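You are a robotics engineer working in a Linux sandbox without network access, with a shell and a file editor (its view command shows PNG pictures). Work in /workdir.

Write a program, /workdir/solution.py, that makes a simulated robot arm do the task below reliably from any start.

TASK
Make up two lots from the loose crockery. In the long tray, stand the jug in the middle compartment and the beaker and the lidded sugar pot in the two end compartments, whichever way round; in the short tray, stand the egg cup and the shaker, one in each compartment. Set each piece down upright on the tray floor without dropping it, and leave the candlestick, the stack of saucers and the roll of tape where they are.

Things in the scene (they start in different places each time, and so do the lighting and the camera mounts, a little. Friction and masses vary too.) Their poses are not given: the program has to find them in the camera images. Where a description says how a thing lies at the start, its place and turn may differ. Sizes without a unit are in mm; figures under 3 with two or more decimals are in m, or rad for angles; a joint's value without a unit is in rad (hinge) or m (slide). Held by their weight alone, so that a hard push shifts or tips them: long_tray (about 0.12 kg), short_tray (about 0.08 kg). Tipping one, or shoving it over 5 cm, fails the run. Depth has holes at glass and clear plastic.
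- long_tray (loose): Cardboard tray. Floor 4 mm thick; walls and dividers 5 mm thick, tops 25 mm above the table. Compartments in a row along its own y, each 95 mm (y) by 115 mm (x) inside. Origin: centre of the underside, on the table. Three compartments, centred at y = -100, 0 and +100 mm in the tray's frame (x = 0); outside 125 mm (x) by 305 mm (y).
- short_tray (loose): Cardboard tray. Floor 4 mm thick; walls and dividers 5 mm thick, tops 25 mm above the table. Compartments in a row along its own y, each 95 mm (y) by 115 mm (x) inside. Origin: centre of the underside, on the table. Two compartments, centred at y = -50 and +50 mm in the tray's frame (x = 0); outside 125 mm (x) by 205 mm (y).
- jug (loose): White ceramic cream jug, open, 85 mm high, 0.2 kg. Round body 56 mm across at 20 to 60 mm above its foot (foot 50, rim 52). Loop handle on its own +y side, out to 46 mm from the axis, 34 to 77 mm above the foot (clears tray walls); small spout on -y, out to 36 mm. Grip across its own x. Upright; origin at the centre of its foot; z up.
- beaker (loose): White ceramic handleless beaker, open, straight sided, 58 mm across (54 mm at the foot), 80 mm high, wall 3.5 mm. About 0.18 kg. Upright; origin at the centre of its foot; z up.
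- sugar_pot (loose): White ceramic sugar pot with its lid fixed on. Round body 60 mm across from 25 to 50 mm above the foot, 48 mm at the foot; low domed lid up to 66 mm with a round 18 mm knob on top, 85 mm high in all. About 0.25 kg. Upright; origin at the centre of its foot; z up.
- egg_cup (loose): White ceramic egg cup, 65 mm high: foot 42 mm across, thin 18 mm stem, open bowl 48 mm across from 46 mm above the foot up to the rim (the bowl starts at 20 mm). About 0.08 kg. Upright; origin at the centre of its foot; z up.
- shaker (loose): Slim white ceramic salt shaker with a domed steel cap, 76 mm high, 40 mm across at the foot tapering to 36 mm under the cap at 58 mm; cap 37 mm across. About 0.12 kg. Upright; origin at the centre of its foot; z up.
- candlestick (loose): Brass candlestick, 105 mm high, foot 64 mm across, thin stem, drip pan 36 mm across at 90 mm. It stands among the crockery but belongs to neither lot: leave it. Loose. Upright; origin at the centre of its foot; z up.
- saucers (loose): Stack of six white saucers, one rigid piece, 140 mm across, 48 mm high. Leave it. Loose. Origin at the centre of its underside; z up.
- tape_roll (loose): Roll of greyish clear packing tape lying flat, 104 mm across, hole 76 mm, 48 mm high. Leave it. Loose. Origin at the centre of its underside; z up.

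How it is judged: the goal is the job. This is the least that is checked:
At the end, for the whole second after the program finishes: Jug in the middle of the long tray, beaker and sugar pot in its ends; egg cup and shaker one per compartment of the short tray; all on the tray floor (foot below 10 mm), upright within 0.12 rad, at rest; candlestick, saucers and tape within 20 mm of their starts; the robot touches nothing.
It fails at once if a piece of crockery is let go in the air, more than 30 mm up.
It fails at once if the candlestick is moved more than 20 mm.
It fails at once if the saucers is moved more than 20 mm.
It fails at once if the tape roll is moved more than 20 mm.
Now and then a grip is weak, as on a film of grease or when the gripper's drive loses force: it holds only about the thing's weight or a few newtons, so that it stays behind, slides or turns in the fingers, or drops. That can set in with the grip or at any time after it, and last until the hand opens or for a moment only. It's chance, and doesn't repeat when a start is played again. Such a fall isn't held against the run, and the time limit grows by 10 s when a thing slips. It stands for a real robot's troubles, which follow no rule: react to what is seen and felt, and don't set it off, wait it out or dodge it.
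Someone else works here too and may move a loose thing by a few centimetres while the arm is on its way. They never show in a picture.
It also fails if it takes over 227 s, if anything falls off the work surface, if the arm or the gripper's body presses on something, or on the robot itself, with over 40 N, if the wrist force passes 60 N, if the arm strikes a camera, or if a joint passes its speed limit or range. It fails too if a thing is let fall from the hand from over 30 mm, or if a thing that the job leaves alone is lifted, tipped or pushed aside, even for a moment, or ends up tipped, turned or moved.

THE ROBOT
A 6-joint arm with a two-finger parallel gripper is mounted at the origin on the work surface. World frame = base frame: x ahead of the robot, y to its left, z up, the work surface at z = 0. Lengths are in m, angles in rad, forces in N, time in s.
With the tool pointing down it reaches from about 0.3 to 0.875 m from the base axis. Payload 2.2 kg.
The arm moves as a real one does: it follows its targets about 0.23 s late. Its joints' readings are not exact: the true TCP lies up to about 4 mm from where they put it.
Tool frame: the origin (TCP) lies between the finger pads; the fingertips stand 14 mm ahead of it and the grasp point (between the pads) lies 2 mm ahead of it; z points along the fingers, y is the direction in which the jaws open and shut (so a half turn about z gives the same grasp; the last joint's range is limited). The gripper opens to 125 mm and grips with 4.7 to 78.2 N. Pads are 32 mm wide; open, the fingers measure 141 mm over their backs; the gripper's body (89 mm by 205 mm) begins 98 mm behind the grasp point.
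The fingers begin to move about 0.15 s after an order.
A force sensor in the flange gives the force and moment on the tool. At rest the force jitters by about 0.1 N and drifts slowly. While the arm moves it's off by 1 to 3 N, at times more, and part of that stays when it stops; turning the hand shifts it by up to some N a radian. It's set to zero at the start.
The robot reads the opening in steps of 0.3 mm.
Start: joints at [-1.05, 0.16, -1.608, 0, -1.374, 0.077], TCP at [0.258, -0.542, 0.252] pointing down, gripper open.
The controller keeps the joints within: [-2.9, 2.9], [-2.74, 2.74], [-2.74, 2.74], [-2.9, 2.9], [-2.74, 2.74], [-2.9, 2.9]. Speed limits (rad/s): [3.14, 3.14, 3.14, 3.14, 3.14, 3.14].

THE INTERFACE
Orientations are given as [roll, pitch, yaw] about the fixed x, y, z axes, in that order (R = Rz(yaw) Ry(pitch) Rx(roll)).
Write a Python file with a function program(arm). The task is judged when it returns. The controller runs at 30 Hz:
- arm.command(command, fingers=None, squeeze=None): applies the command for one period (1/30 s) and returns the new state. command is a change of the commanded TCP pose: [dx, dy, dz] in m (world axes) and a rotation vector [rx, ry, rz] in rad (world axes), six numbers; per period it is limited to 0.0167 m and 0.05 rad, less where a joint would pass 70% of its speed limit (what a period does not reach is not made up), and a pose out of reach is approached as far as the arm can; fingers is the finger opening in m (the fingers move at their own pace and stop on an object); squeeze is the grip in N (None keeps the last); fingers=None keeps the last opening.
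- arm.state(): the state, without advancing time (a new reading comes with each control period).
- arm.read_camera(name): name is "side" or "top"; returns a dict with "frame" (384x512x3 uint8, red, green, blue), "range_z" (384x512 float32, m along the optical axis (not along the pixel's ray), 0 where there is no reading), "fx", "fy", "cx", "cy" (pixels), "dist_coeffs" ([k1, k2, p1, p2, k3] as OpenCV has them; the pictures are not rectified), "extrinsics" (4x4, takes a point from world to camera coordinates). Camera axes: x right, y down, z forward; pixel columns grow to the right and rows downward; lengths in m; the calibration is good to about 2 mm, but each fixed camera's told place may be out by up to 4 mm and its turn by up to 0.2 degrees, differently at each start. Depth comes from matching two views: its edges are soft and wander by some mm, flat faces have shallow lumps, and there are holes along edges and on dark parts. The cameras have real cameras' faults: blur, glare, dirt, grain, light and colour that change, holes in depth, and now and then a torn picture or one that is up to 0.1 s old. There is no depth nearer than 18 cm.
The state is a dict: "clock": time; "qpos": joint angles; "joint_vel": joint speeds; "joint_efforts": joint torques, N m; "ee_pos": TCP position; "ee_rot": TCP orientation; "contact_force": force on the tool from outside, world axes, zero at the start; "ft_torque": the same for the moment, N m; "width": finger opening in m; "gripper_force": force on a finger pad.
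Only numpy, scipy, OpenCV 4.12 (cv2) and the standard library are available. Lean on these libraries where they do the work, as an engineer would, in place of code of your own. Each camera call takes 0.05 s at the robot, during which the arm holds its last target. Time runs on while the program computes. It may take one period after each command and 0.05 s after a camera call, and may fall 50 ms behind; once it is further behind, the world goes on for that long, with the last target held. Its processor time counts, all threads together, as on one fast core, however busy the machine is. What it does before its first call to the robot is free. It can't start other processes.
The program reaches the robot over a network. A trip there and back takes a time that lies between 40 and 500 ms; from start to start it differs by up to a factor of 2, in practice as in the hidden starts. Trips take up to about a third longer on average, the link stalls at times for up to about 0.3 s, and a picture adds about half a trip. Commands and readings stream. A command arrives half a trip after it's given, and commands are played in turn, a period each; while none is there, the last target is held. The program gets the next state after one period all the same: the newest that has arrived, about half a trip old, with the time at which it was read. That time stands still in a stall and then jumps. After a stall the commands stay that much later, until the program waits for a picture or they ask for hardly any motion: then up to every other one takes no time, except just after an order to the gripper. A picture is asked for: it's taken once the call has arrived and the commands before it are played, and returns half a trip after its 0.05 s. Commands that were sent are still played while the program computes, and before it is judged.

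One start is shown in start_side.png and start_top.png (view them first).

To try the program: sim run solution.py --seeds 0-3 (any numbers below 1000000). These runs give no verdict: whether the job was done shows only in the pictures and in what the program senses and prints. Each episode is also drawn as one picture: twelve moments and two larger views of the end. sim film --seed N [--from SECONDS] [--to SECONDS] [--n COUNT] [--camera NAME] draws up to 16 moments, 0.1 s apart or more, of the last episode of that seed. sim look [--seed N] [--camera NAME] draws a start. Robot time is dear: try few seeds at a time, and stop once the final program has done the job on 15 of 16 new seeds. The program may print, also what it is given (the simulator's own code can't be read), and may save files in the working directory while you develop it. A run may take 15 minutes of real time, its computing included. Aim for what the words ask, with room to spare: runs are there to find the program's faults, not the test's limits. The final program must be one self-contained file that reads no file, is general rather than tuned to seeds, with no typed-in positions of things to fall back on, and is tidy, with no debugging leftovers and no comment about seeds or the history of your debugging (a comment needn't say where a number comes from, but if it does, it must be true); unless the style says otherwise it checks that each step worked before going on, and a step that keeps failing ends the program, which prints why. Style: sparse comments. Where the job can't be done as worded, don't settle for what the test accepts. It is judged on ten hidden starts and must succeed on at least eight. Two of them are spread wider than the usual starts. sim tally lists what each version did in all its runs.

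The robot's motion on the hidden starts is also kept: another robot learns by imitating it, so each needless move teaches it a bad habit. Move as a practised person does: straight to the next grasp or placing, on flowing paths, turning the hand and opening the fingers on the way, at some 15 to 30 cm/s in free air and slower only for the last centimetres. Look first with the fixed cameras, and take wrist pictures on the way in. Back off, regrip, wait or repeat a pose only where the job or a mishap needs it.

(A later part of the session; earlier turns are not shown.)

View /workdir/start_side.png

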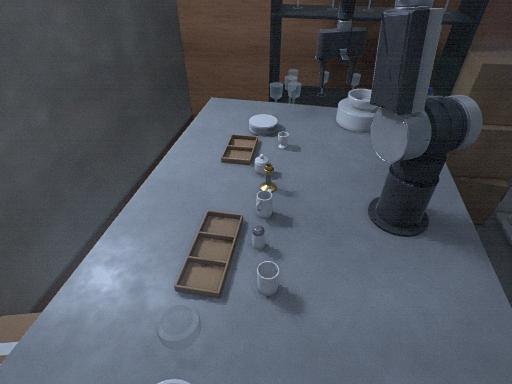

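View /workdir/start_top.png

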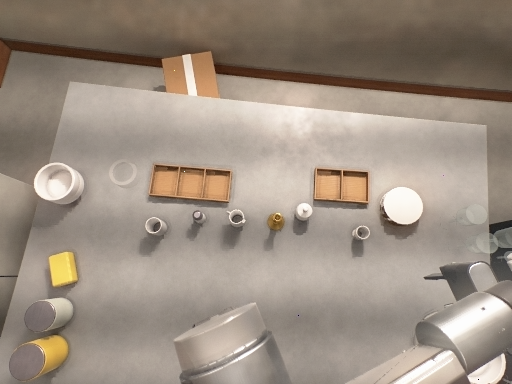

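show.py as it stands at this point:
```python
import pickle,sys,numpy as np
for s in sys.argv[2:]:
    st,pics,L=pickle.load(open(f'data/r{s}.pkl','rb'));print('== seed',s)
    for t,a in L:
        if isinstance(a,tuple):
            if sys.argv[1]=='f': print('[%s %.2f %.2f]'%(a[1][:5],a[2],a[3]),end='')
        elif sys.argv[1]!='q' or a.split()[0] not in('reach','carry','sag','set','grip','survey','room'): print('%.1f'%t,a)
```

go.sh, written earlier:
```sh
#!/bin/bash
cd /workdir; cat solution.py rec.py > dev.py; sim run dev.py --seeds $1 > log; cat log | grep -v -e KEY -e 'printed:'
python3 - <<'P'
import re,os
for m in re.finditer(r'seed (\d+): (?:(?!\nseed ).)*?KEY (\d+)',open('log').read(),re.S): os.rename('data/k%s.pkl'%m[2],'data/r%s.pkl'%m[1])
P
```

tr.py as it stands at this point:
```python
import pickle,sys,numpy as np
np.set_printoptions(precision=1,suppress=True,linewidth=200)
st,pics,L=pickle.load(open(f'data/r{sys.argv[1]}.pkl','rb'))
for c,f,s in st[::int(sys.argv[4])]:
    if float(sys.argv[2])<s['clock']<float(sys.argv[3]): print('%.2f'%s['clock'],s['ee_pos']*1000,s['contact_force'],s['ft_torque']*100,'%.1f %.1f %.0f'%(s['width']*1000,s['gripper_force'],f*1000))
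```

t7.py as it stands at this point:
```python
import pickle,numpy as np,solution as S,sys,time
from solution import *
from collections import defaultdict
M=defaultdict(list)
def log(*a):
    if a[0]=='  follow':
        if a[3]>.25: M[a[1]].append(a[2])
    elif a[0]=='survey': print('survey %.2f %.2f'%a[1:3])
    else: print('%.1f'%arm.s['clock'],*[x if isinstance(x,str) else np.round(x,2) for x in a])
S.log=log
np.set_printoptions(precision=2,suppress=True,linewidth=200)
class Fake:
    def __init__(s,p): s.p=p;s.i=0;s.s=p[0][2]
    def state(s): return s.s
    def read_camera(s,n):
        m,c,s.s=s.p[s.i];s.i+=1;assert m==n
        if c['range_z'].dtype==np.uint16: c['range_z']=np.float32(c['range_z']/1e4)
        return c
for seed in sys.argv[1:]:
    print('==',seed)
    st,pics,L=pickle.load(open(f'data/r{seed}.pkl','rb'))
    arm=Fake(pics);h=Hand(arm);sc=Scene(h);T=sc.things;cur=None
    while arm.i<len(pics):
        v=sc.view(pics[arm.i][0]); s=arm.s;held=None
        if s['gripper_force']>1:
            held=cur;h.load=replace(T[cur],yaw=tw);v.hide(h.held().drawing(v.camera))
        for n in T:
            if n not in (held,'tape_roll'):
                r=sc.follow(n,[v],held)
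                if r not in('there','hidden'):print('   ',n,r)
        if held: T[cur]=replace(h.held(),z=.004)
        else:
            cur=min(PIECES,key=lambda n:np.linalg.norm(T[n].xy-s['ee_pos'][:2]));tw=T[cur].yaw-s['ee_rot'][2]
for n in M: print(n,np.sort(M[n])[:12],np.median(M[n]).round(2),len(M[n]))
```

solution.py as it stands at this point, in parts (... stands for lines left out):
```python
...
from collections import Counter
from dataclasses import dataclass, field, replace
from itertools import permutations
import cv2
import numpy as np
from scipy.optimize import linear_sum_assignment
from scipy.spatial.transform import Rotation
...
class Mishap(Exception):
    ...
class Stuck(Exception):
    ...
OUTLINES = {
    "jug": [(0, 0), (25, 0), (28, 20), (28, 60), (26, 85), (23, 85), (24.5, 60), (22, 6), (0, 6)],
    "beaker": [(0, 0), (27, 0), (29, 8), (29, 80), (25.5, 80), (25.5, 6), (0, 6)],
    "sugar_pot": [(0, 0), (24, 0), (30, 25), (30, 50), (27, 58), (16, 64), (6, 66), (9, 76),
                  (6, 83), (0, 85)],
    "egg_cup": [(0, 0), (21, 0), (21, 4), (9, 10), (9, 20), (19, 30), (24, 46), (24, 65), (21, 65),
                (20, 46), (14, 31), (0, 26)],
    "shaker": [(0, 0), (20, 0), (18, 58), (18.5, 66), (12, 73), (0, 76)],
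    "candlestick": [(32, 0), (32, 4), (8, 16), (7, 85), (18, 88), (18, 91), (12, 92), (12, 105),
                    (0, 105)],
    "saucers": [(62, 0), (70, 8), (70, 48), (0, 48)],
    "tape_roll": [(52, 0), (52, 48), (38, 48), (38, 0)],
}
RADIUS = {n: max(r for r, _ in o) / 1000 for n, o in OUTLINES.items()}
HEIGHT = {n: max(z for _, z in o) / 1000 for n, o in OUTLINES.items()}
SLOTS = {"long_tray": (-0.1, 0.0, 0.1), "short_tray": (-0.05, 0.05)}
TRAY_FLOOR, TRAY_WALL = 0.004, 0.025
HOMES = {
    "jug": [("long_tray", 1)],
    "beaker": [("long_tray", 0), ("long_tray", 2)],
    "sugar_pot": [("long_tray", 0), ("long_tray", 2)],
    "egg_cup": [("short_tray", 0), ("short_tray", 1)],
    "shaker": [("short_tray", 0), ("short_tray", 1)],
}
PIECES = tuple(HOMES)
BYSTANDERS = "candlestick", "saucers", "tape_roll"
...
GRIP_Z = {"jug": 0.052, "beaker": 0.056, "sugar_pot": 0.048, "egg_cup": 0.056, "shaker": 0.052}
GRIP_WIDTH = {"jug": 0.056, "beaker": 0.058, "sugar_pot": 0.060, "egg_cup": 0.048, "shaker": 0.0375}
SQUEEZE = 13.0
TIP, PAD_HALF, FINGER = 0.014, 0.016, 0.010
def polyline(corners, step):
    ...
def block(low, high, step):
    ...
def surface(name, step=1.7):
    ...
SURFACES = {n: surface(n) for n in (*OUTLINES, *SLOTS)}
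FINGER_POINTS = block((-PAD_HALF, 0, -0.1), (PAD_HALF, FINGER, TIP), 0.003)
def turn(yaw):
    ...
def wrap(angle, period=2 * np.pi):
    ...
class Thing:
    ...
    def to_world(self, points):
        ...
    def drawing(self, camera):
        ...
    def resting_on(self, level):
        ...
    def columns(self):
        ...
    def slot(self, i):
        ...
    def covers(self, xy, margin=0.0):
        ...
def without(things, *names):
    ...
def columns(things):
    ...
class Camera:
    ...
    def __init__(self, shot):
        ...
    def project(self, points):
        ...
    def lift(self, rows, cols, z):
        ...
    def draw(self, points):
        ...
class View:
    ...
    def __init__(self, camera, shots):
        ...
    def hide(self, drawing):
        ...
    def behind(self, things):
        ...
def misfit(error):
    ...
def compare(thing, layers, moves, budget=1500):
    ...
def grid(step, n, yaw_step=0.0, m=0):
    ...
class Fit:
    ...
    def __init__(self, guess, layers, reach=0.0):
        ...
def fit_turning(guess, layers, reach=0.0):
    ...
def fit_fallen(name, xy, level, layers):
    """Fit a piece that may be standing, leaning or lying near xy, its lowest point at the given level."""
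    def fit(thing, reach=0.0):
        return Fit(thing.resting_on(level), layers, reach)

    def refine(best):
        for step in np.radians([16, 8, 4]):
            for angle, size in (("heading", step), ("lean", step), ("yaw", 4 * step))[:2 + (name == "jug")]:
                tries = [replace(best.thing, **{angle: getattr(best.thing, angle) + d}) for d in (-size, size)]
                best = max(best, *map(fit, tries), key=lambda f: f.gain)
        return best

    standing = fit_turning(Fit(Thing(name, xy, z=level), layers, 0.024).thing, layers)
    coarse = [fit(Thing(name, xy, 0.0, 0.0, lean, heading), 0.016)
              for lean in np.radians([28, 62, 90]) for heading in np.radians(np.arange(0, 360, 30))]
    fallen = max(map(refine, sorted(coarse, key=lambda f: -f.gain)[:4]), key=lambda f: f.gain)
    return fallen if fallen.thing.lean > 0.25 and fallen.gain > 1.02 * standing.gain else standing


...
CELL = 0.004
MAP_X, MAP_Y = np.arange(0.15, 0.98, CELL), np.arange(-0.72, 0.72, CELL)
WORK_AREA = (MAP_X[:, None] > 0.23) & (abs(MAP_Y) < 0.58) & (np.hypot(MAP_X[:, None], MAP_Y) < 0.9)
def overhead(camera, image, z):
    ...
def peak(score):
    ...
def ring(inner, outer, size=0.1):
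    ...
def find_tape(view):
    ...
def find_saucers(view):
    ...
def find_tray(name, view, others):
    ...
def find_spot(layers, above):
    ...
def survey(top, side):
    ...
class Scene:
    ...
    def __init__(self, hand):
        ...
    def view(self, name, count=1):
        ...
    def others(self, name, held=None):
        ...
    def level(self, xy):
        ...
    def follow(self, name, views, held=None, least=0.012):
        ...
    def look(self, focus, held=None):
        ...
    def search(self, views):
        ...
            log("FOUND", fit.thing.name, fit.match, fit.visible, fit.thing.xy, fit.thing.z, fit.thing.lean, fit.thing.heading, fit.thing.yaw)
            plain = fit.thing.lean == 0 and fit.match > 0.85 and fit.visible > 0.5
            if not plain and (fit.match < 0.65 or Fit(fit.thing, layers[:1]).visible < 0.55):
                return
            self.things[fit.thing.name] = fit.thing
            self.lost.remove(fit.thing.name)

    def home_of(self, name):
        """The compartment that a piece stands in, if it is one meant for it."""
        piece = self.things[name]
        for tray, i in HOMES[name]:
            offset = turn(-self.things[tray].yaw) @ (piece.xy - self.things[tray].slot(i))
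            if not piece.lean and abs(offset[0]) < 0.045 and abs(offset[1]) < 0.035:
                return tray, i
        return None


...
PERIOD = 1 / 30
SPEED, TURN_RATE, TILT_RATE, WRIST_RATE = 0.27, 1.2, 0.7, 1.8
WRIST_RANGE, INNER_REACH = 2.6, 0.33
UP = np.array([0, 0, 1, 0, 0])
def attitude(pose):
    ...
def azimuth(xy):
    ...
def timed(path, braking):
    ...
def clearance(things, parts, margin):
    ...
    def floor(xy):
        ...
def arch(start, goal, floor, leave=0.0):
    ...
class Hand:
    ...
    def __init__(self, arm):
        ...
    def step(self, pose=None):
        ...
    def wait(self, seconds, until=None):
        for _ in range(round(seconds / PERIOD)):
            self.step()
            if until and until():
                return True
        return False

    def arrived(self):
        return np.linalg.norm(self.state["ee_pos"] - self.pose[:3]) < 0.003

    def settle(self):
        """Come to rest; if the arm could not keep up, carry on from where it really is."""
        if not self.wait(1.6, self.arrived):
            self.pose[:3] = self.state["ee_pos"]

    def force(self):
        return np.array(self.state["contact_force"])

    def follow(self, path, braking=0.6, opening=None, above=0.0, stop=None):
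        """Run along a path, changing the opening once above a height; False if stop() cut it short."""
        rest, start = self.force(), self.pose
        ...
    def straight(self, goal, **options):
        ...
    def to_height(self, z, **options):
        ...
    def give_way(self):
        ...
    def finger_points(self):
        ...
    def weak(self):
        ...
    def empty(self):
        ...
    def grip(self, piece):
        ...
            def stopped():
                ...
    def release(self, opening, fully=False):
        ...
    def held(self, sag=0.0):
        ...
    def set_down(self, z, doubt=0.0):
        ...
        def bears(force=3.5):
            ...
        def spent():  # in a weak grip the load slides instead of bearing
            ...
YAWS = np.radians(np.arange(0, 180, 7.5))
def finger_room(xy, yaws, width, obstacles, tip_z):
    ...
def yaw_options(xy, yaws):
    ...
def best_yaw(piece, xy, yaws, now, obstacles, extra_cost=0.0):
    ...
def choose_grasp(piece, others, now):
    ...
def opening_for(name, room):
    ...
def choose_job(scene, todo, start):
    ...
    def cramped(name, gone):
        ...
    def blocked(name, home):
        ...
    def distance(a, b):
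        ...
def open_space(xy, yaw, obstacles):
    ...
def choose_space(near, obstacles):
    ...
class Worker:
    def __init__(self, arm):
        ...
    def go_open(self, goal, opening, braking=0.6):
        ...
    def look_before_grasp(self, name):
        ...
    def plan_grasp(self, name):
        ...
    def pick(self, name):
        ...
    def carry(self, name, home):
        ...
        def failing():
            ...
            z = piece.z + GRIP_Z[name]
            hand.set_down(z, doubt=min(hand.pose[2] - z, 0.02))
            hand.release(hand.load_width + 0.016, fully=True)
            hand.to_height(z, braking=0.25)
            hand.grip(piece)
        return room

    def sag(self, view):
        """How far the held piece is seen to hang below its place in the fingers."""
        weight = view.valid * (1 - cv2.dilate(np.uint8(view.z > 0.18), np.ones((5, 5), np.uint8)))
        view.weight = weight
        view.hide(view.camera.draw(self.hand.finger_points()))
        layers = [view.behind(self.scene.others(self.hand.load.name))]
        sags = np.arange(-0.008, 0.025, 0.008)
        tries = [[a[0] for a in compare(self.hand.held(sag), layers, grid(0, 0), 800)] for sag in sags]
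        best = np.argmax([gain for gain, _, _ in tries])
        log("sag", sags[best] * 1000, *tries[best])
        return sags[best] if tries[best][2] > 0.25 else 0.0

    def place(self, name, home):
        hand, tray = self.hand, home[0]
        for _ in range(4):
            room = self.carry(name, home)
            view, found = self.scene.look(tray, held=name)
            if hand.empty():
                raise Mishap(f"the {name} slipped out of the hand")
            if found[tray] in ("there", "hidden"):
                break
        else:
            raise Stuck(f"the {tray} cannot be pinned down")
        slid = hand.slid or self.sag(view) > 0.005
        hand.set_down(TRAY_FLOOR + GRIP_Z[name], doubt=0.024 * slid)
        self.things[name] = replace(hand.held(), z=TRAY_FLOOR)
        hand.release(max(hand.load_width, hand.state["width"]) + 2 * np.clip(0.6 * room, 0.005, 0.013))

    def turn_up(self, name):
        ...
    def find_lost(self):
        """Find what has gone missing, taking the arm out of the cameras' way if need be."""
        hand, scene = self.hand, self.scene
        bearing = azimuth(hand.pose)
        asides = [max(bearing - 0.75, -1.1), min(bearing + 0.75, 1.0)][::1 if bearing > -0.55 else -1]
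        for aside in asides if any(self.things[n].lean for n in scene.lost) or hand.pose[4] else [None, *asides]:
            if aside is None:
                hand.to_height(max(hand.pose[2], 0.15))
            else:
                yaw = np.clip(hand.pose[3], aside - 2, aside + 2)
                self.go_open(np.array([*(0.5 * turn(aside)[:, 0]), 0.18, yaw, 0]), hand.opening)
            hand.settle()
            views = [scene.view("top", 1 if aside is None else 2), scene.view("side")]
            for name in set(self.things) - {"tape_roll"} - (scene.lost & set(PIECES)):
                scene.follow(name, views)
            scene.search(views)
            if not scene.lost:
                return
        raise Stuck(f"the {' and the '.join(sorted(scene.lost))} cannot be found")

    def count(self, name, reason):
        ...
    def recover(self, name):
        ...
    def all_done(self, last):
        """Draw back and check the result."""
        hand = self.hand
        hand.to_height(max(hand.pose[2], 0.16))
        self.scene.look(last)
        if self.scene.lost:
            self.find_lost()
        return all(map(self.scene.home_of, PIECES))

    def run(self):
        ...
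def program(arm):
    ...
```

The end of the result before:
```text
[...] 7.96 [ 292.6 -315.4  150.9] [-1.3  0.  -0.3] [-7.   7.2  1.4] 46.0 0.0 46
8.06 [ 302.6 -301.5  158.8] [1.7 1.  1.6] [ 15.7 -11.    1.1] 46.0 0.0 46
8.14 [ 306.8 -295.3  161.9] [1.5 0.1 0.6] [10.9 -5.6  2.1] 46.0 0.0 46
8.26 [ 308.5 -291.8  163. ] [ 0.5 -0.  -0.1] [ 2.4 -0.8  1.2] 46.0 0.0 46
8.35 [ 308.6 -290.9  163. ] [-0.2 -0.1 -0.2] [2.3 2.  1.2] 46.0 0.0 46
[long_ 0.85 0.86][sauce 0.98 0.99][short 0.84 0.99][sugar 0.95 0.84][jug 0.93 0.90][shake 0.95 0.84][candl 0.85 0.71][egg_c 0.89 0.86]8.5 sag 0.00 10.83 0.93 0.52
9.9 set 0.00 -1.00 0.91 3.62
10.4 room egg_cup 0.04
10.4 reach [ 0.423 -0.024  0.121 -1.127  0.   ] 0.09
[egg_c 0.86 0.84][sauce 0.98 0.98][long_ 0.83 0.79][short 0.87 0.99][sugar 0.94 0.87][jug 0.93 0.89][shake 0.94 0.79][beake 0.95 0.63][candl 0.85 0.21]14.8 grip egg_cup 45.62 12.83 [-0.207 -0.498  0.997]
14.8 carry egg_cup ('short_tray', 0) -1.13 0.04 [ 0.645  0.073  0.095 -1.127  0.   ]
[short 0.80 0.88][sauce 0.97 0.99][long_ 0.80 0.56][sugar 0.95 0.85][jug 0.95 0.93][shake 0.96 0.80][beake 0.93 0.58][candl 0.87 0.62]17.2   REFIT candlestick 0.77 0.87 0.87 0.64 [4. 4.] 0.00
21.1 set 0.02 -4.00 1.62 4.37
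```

```bash
cd /workdir; export OMP_NUM_THREADS=1 OPENBLAS_NUM_THREADS=1; python3 tr.py 16 14.8 21 9; cat > t9.py <<'E'
import pickle,numpy as np,solution as S,sys,time
from solution import *
S.log=lambda *a:0
exec(open('t7.py').read().split('np.set_print')[1].split('\n',1)[1].split('for seed')[0])
def go(seed,xy,z,t0,t1,drop,add={}):
    st,pics,L=pickle.load(open(f'data/r{seed}.pkl','rb'))
    arm=Fake(pics);h=Hand(arm);sc=Scene(h);T=sc.things
    for n in drop+['sugar_pot']: del T[n]
    T.update(add)
    for i,p in enumerate(pics):
        if t0<p[2]['clock']<t1 and p[0]=='side':
            arm.i=i;v=sc.view('side');La=[v.behind(T.values())];f=Fit(Fit(Thing('sugar_pot',np.array(xy),0,z),La,.016).thing,La);g=fit_fallen('sugar_pot',np.array(xy),z,La)
            print(seed,'%.0f stand m%.2f v%.2f | best m%.2f ratio %.3f lean %.2f'%(p[2]['clock'],f.match,f.visible,g.match,g.gain/f.gain,g.thing.lean))
go(14,[.537,-.14],.004,22,74,['jug'],{'jug':Thing('jug',np.array([.536,-.237]),0,.004)})
go(14,[.458,.045],0,83,92,['jug','beaker','egg_cup','shaker'])
go(15,[.526,-.2],0,16,31,['egg_cup'])
E
python3 t9.py
```

```text
15.07 [422.2 -25.2  56.6] [-0.5 -0.1  3. ] [2.3 8.7 0.7] 45.6 12.8 34
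15.36 [421.6 -25.2  56.7] [ 0.8  0.  -0.7] [  0.2 -12.2  -0.1] 45.6 12.9 34
15.66 [420.6 -25.2  86.2] [-0.2  0.  -0.2] [-1.8 -1.6 -0. ] 45.6 12.9 34
15.97 [445.9 -14.8 146. ] [-0.2 -1.  -0.8] [-3.6  8.7  0.3] 45.6 12.9 34
16.27 [507.6  12.3 173.8] [-1.4 -1.5 -0.8] [-2.7  5.3  1.1] 45.3 6.6 34
16.56 [575.8  42.5 169.8] [-0.7 -0.8  0.3] [-0.5  2.6  1.8] 45.3 6.6 34
17.39 [644.5  72.6  96.6] [-0.4  0.1 -0.2] [0.1 2.1 0.6] 45.3 13.0 34
17.68 [644.8  72.7  95.4] [-0.1  0.1 -0.2] [0.  4.4 0.7] 45.3 13.0 34
17.99 [645.   72.8  87. ] [-0.6 -0.9 -0.8] [-0.3  2.7 -0.4] 45.3 13.0 34
18.30 [644.7  72.7  83.6] [-0.  -0.2 -0.4] [0.5 1.  1.1] 45.3 13.0 34
18.59 [644.6  72.7  83.2] [-0.  -0.4 -0.1] [-0.7  2.3  0.4] 45.3 13.0 34
18.87 [644.4  72.7  81.1] [ 0.1 -0.3 -0.7] [-0.6  0.9  0.7] 45.3 13.0 34
19.20 [644.5  72.7  78.2] [-0.3 -0.3 -0.6] [ 1.2  1.4 -0.2] 45.3 13.0 34
19.49 [644.5  72.6  75.6] [-0.4  0.2 -0.2] [ 1.4  2.  -0.2] 45.3 13.0 34
19.77 [644.5  72.6  73.2] [-0.  -0.2 -0.3] [-0.2  0.8  0.3] 45.3 13.0 34
20.09 [644.5  72.6  70.2] [ 0.2  0.2 -0.1] [-0.3  0.2  0.4] 45.3 13.0 34
20.40 [644.5  72.6  67.5] [-0.2 -0.2 -0.2] [0.1 2.  0.9] 45.3 13.0 34
20.68 [644.5  72.6  64.9] [-0.1 -0.6 -0.4] [-1.3  2.2  0.7] 45.3 13.0 34
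20.99 [644.5  72.6  62.1] [-0.2 -0.4 -0.4] [-0.4  2.5  0.2] 45.3 13.0 34
14 24 stand m0.83 v0.67 | best m0.94 ratio 1.206 lean 1.57
14 28 stand m0.83 v0.67 | best m0.93 ratio 1.188 lean 1.57
14 31 stand m0.78 v0.63 | best m0.89 ratio 1.155 lean 1.57
14 35 stand m0.84 v0.66 | best m0.95 ratio 1.232 lean 1.57
14 40 stand m0.84 v0.63 | best m0.94 ratio 1.202 lean 1.57
14 54 stand m0.83 v0.67 | best m0.94 ratio 1.211 lean 1.64
14 57 stand m0.96 v0.21 | best m0.96 ratio 1.041 lean 1.57
14 71 stand m0.85 v0.68 | best m0.95 ratio 1.179 lean 1.57
14 73 stand m0.84 v0.65 | best m0.93 ratio 1.178 lean 1.57
14 88 stand m0.91 v0.98 | best m0.97 ratio 1.123 lean 1.57
14 90 stand m0.92 v0.97 | best m0.96 ratio 1.098 lean 1.57
15 18 stand m0.97 v0.93 | best m0.97 ratio 1.000 lean 0.00
15 19 stand m0.96 v0.87 | best m0.96 ratio 1.000 lean 0.00
15 24 stand m0.94 v0.94 | best m0.94 ratio 1.000 lean 0.00
15 28 stand m0.95 v0.93 | best m0.95 ratio 1.000 lean 0.00
15 31 stand m0.96 v0.90 | best m0.96 ratio 1.000 lean 0.00
```

```bash
cd /workdir; export OMP_NUM_THREADS=1 OPENBLAS_NUM_THREADS=1; python3 - <<'E'
s=open('solution.py').read()
def sub(a,b,new):
    global s
    i=s.index(a); j=s.index(b,i) if b else len(s)
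    s=s[:i]+new+s[j:]
def rep(a,b):
    global s
    assert a in s,a
    s=s.replace(a,b)
rep("fallen.gain > 1.02","fallen.gain > 1.05")
rep('''            for name in set(self.things) - {"tape_roll"} - (scene.lost & set(PIECES)):
                scene.follow(name, views)
            scene.search(views)
''','''            scene.recheck(views)
''')
rep('''    def home_of(self''','''    def recheck(self, views):
        """Check everything, and search for what is lost."""
        for name in (*PIECES, "candlestick", "saucers"):
            if name not in self.lost:
                self.follow(name, views)
        self.search(views)
        for tray in SLOTS:
            self.follow(tray, views)
        self.search(views)

    def doubt_fallen(self, view):
        """Count as lost any piece that looks more fallen than standing."""
        for name in PIECES:
            piece, layers = self.things[name], [view.behind(self.others(name))]
            fit = Fit(piece, layers)
            if fit.visible > 0.4 and fit.match < 0.93 and fit_fallen(name, piece.xy, piece.z, layers).thing.lean:
                log("DOUBT", name, fit.match, fit.visible)
                self.lost.add(name)

    def home_of(self''')
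rep("        self.scene.look(last)\n","        self.scene.doubt_fallen(self.scene.look(last)[0])\n")
sub("    def arrived(self)","    def force(",'''    def turn_to_go(self):
        return (attitude(self.pose) * Rotation.from_euler("xyz", self.state["ee_rot"]).inv()).as_rotvec()

    def arrived(self):
        return (np.linalg.norm(self.state["ee_pos"] - self.pose[:3]) < 0.003
                and np.linalg.norm(self.turn_to_go()) < 0.03)

    def settle(self):
        """Come to rest. The controller drops what it cannot keep up with, so allow for any shortfall."""
        if not self.wait(1.6, self.arrived):
            self.pose[:3] = self.state["ee_pos"]
            spin = self.turn_to_go()
            steps = int(np.linalg.norm(spin) / (TILT_RATE * PERIOD)) + 1
            for _ in range(steps):
                self.state = self.arm.command([0, 0, 0, *(spin / steps)])

''')
sub("    def sag(self, view)","    def place(",'''    def possible_sag(self, view):
        """How far the held piece may have slid down in the fingers, going by sight and feel."""
        hand = self.hand
        view.weight = view.valid * (1 - cv2.dilate(np.uint8(view.z > 0.18), np.ones((5, 5), np.uint8)))
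        view.hide(view.camera.draw(hand.finger_points()))
        layers = [view.behind(self.scene.others(hand.load.name))]
        sags = np.arange(-0.008, 0.025, 0.008)
        tries = [np.ravel(compare(hand.held(sag), layers, np.zeros((1, 3)), 800)) for sag in sags]
        (_, match, visible), sag = max(zip(tries, sags), key=lambda t: t[0][0])
        log("sag", sag * 1000, match, visible, hand.slid)
        if visible < 0.25 or match < 0.8:
            return 0.024 * hand.slid
        return sag + 0.014 if hand.slid or sag > 0.004 else 0.0

''')
rep('''        slid = hand.slid or self.sag(view) > 0.005
        hand.set_down(TRAY_FLOOR + GRIP_Z[name], doubt=0.024 * slid)
''','''        hand.set_down(TRAY_FLOOR + GRIP_Z[name], doubt=self.possible_sag(view))
''')
open('solution.py','w').write(s)
s=open('t7.py').read()
s=s.replace("    else: print('%.1f'","    elif a[0]=='DOUBT': print('%.1f'").replace("        if held: T[cur]","        if arm.s['clock']>pics[-1][2]['clock']-1.5 and pics[arm.i-1][0]=='side': t0=time.process_time();sc.doubt_fallen(v);print('final',time.process_time()-t0)\n        if held: T[cur]").split("for n in M")[0]
open('t10.py','w').write(s)
E
python3 t10.py 0 1 2 3 5 6 7 8 10 11 16 18 19 20 | grep -e DOUBT -e final -e == | paste -s; ./go.sh 15-15; ./go.sh 17-17; python3 show.py q 15 17 | grep -v REFIT
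```

```text
== 0	final 0.1032093300000001	== 1	final 0.10069602700000013	== 2	final 0.22185937099999986	== 3	47.7 DOUBT sugar_pot 0.91 0.65	final 0.44809457399999975	== 5	final 0.005491693999999825	== 6	final 0.1996584840000004	== 7	final 0.11845328199999905	== 8	47.3 DOUBT egg_cup 0.83 0.66	47.3 DOUBT shaker 0.72 0.69	final 0.20159828499999932	== 10	final 0.20604191900000046	== 11	final 0.09497928300000069	== 16	final 0.1967249510000002	== 18	46.0 DOUBT sugar_pot 0.92 0.73	final 0.11061395499999982	== 19	final 0.10466071000000099	== 20	final 0.1101958649999979
seed 15: ran (49.99 s, 1.05 s of it while the program computed)
  peaks (forces smoothed over 0.04 s; joint_speed as a share of its limit): {'wrist_N': 7.24, 'joint_speed': 0.35}
    Done: all five pieces stand in their compartments.
seed 15 drawn, picture: /workdir/pics/film_36_15.png
1 run
seed 17: ran (62.58 s, 1.35 s of it while the program computed)
  peaks (forces smoothed over 0.04 s; joint_speed as a share of its limit): {'wrist_N': 7.55, 'joint_speed': 0.31}
    Mishap: no firm hold on the egg_cup
    Done: all five pieces stand in their compartments.
seed 17 drawn, picture: /workdir/pics/film_37_17.png
1 run
== seed 15
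== seed 17
48.2 MISHAP no firm hold on the egg_cup
50.8 SPOT 1.01 [0.426 0.072]
50.8 FOUND egg_cup 0.88 1.17 [0.428 0.068] 0.00 0.00 0.00 0.00
```

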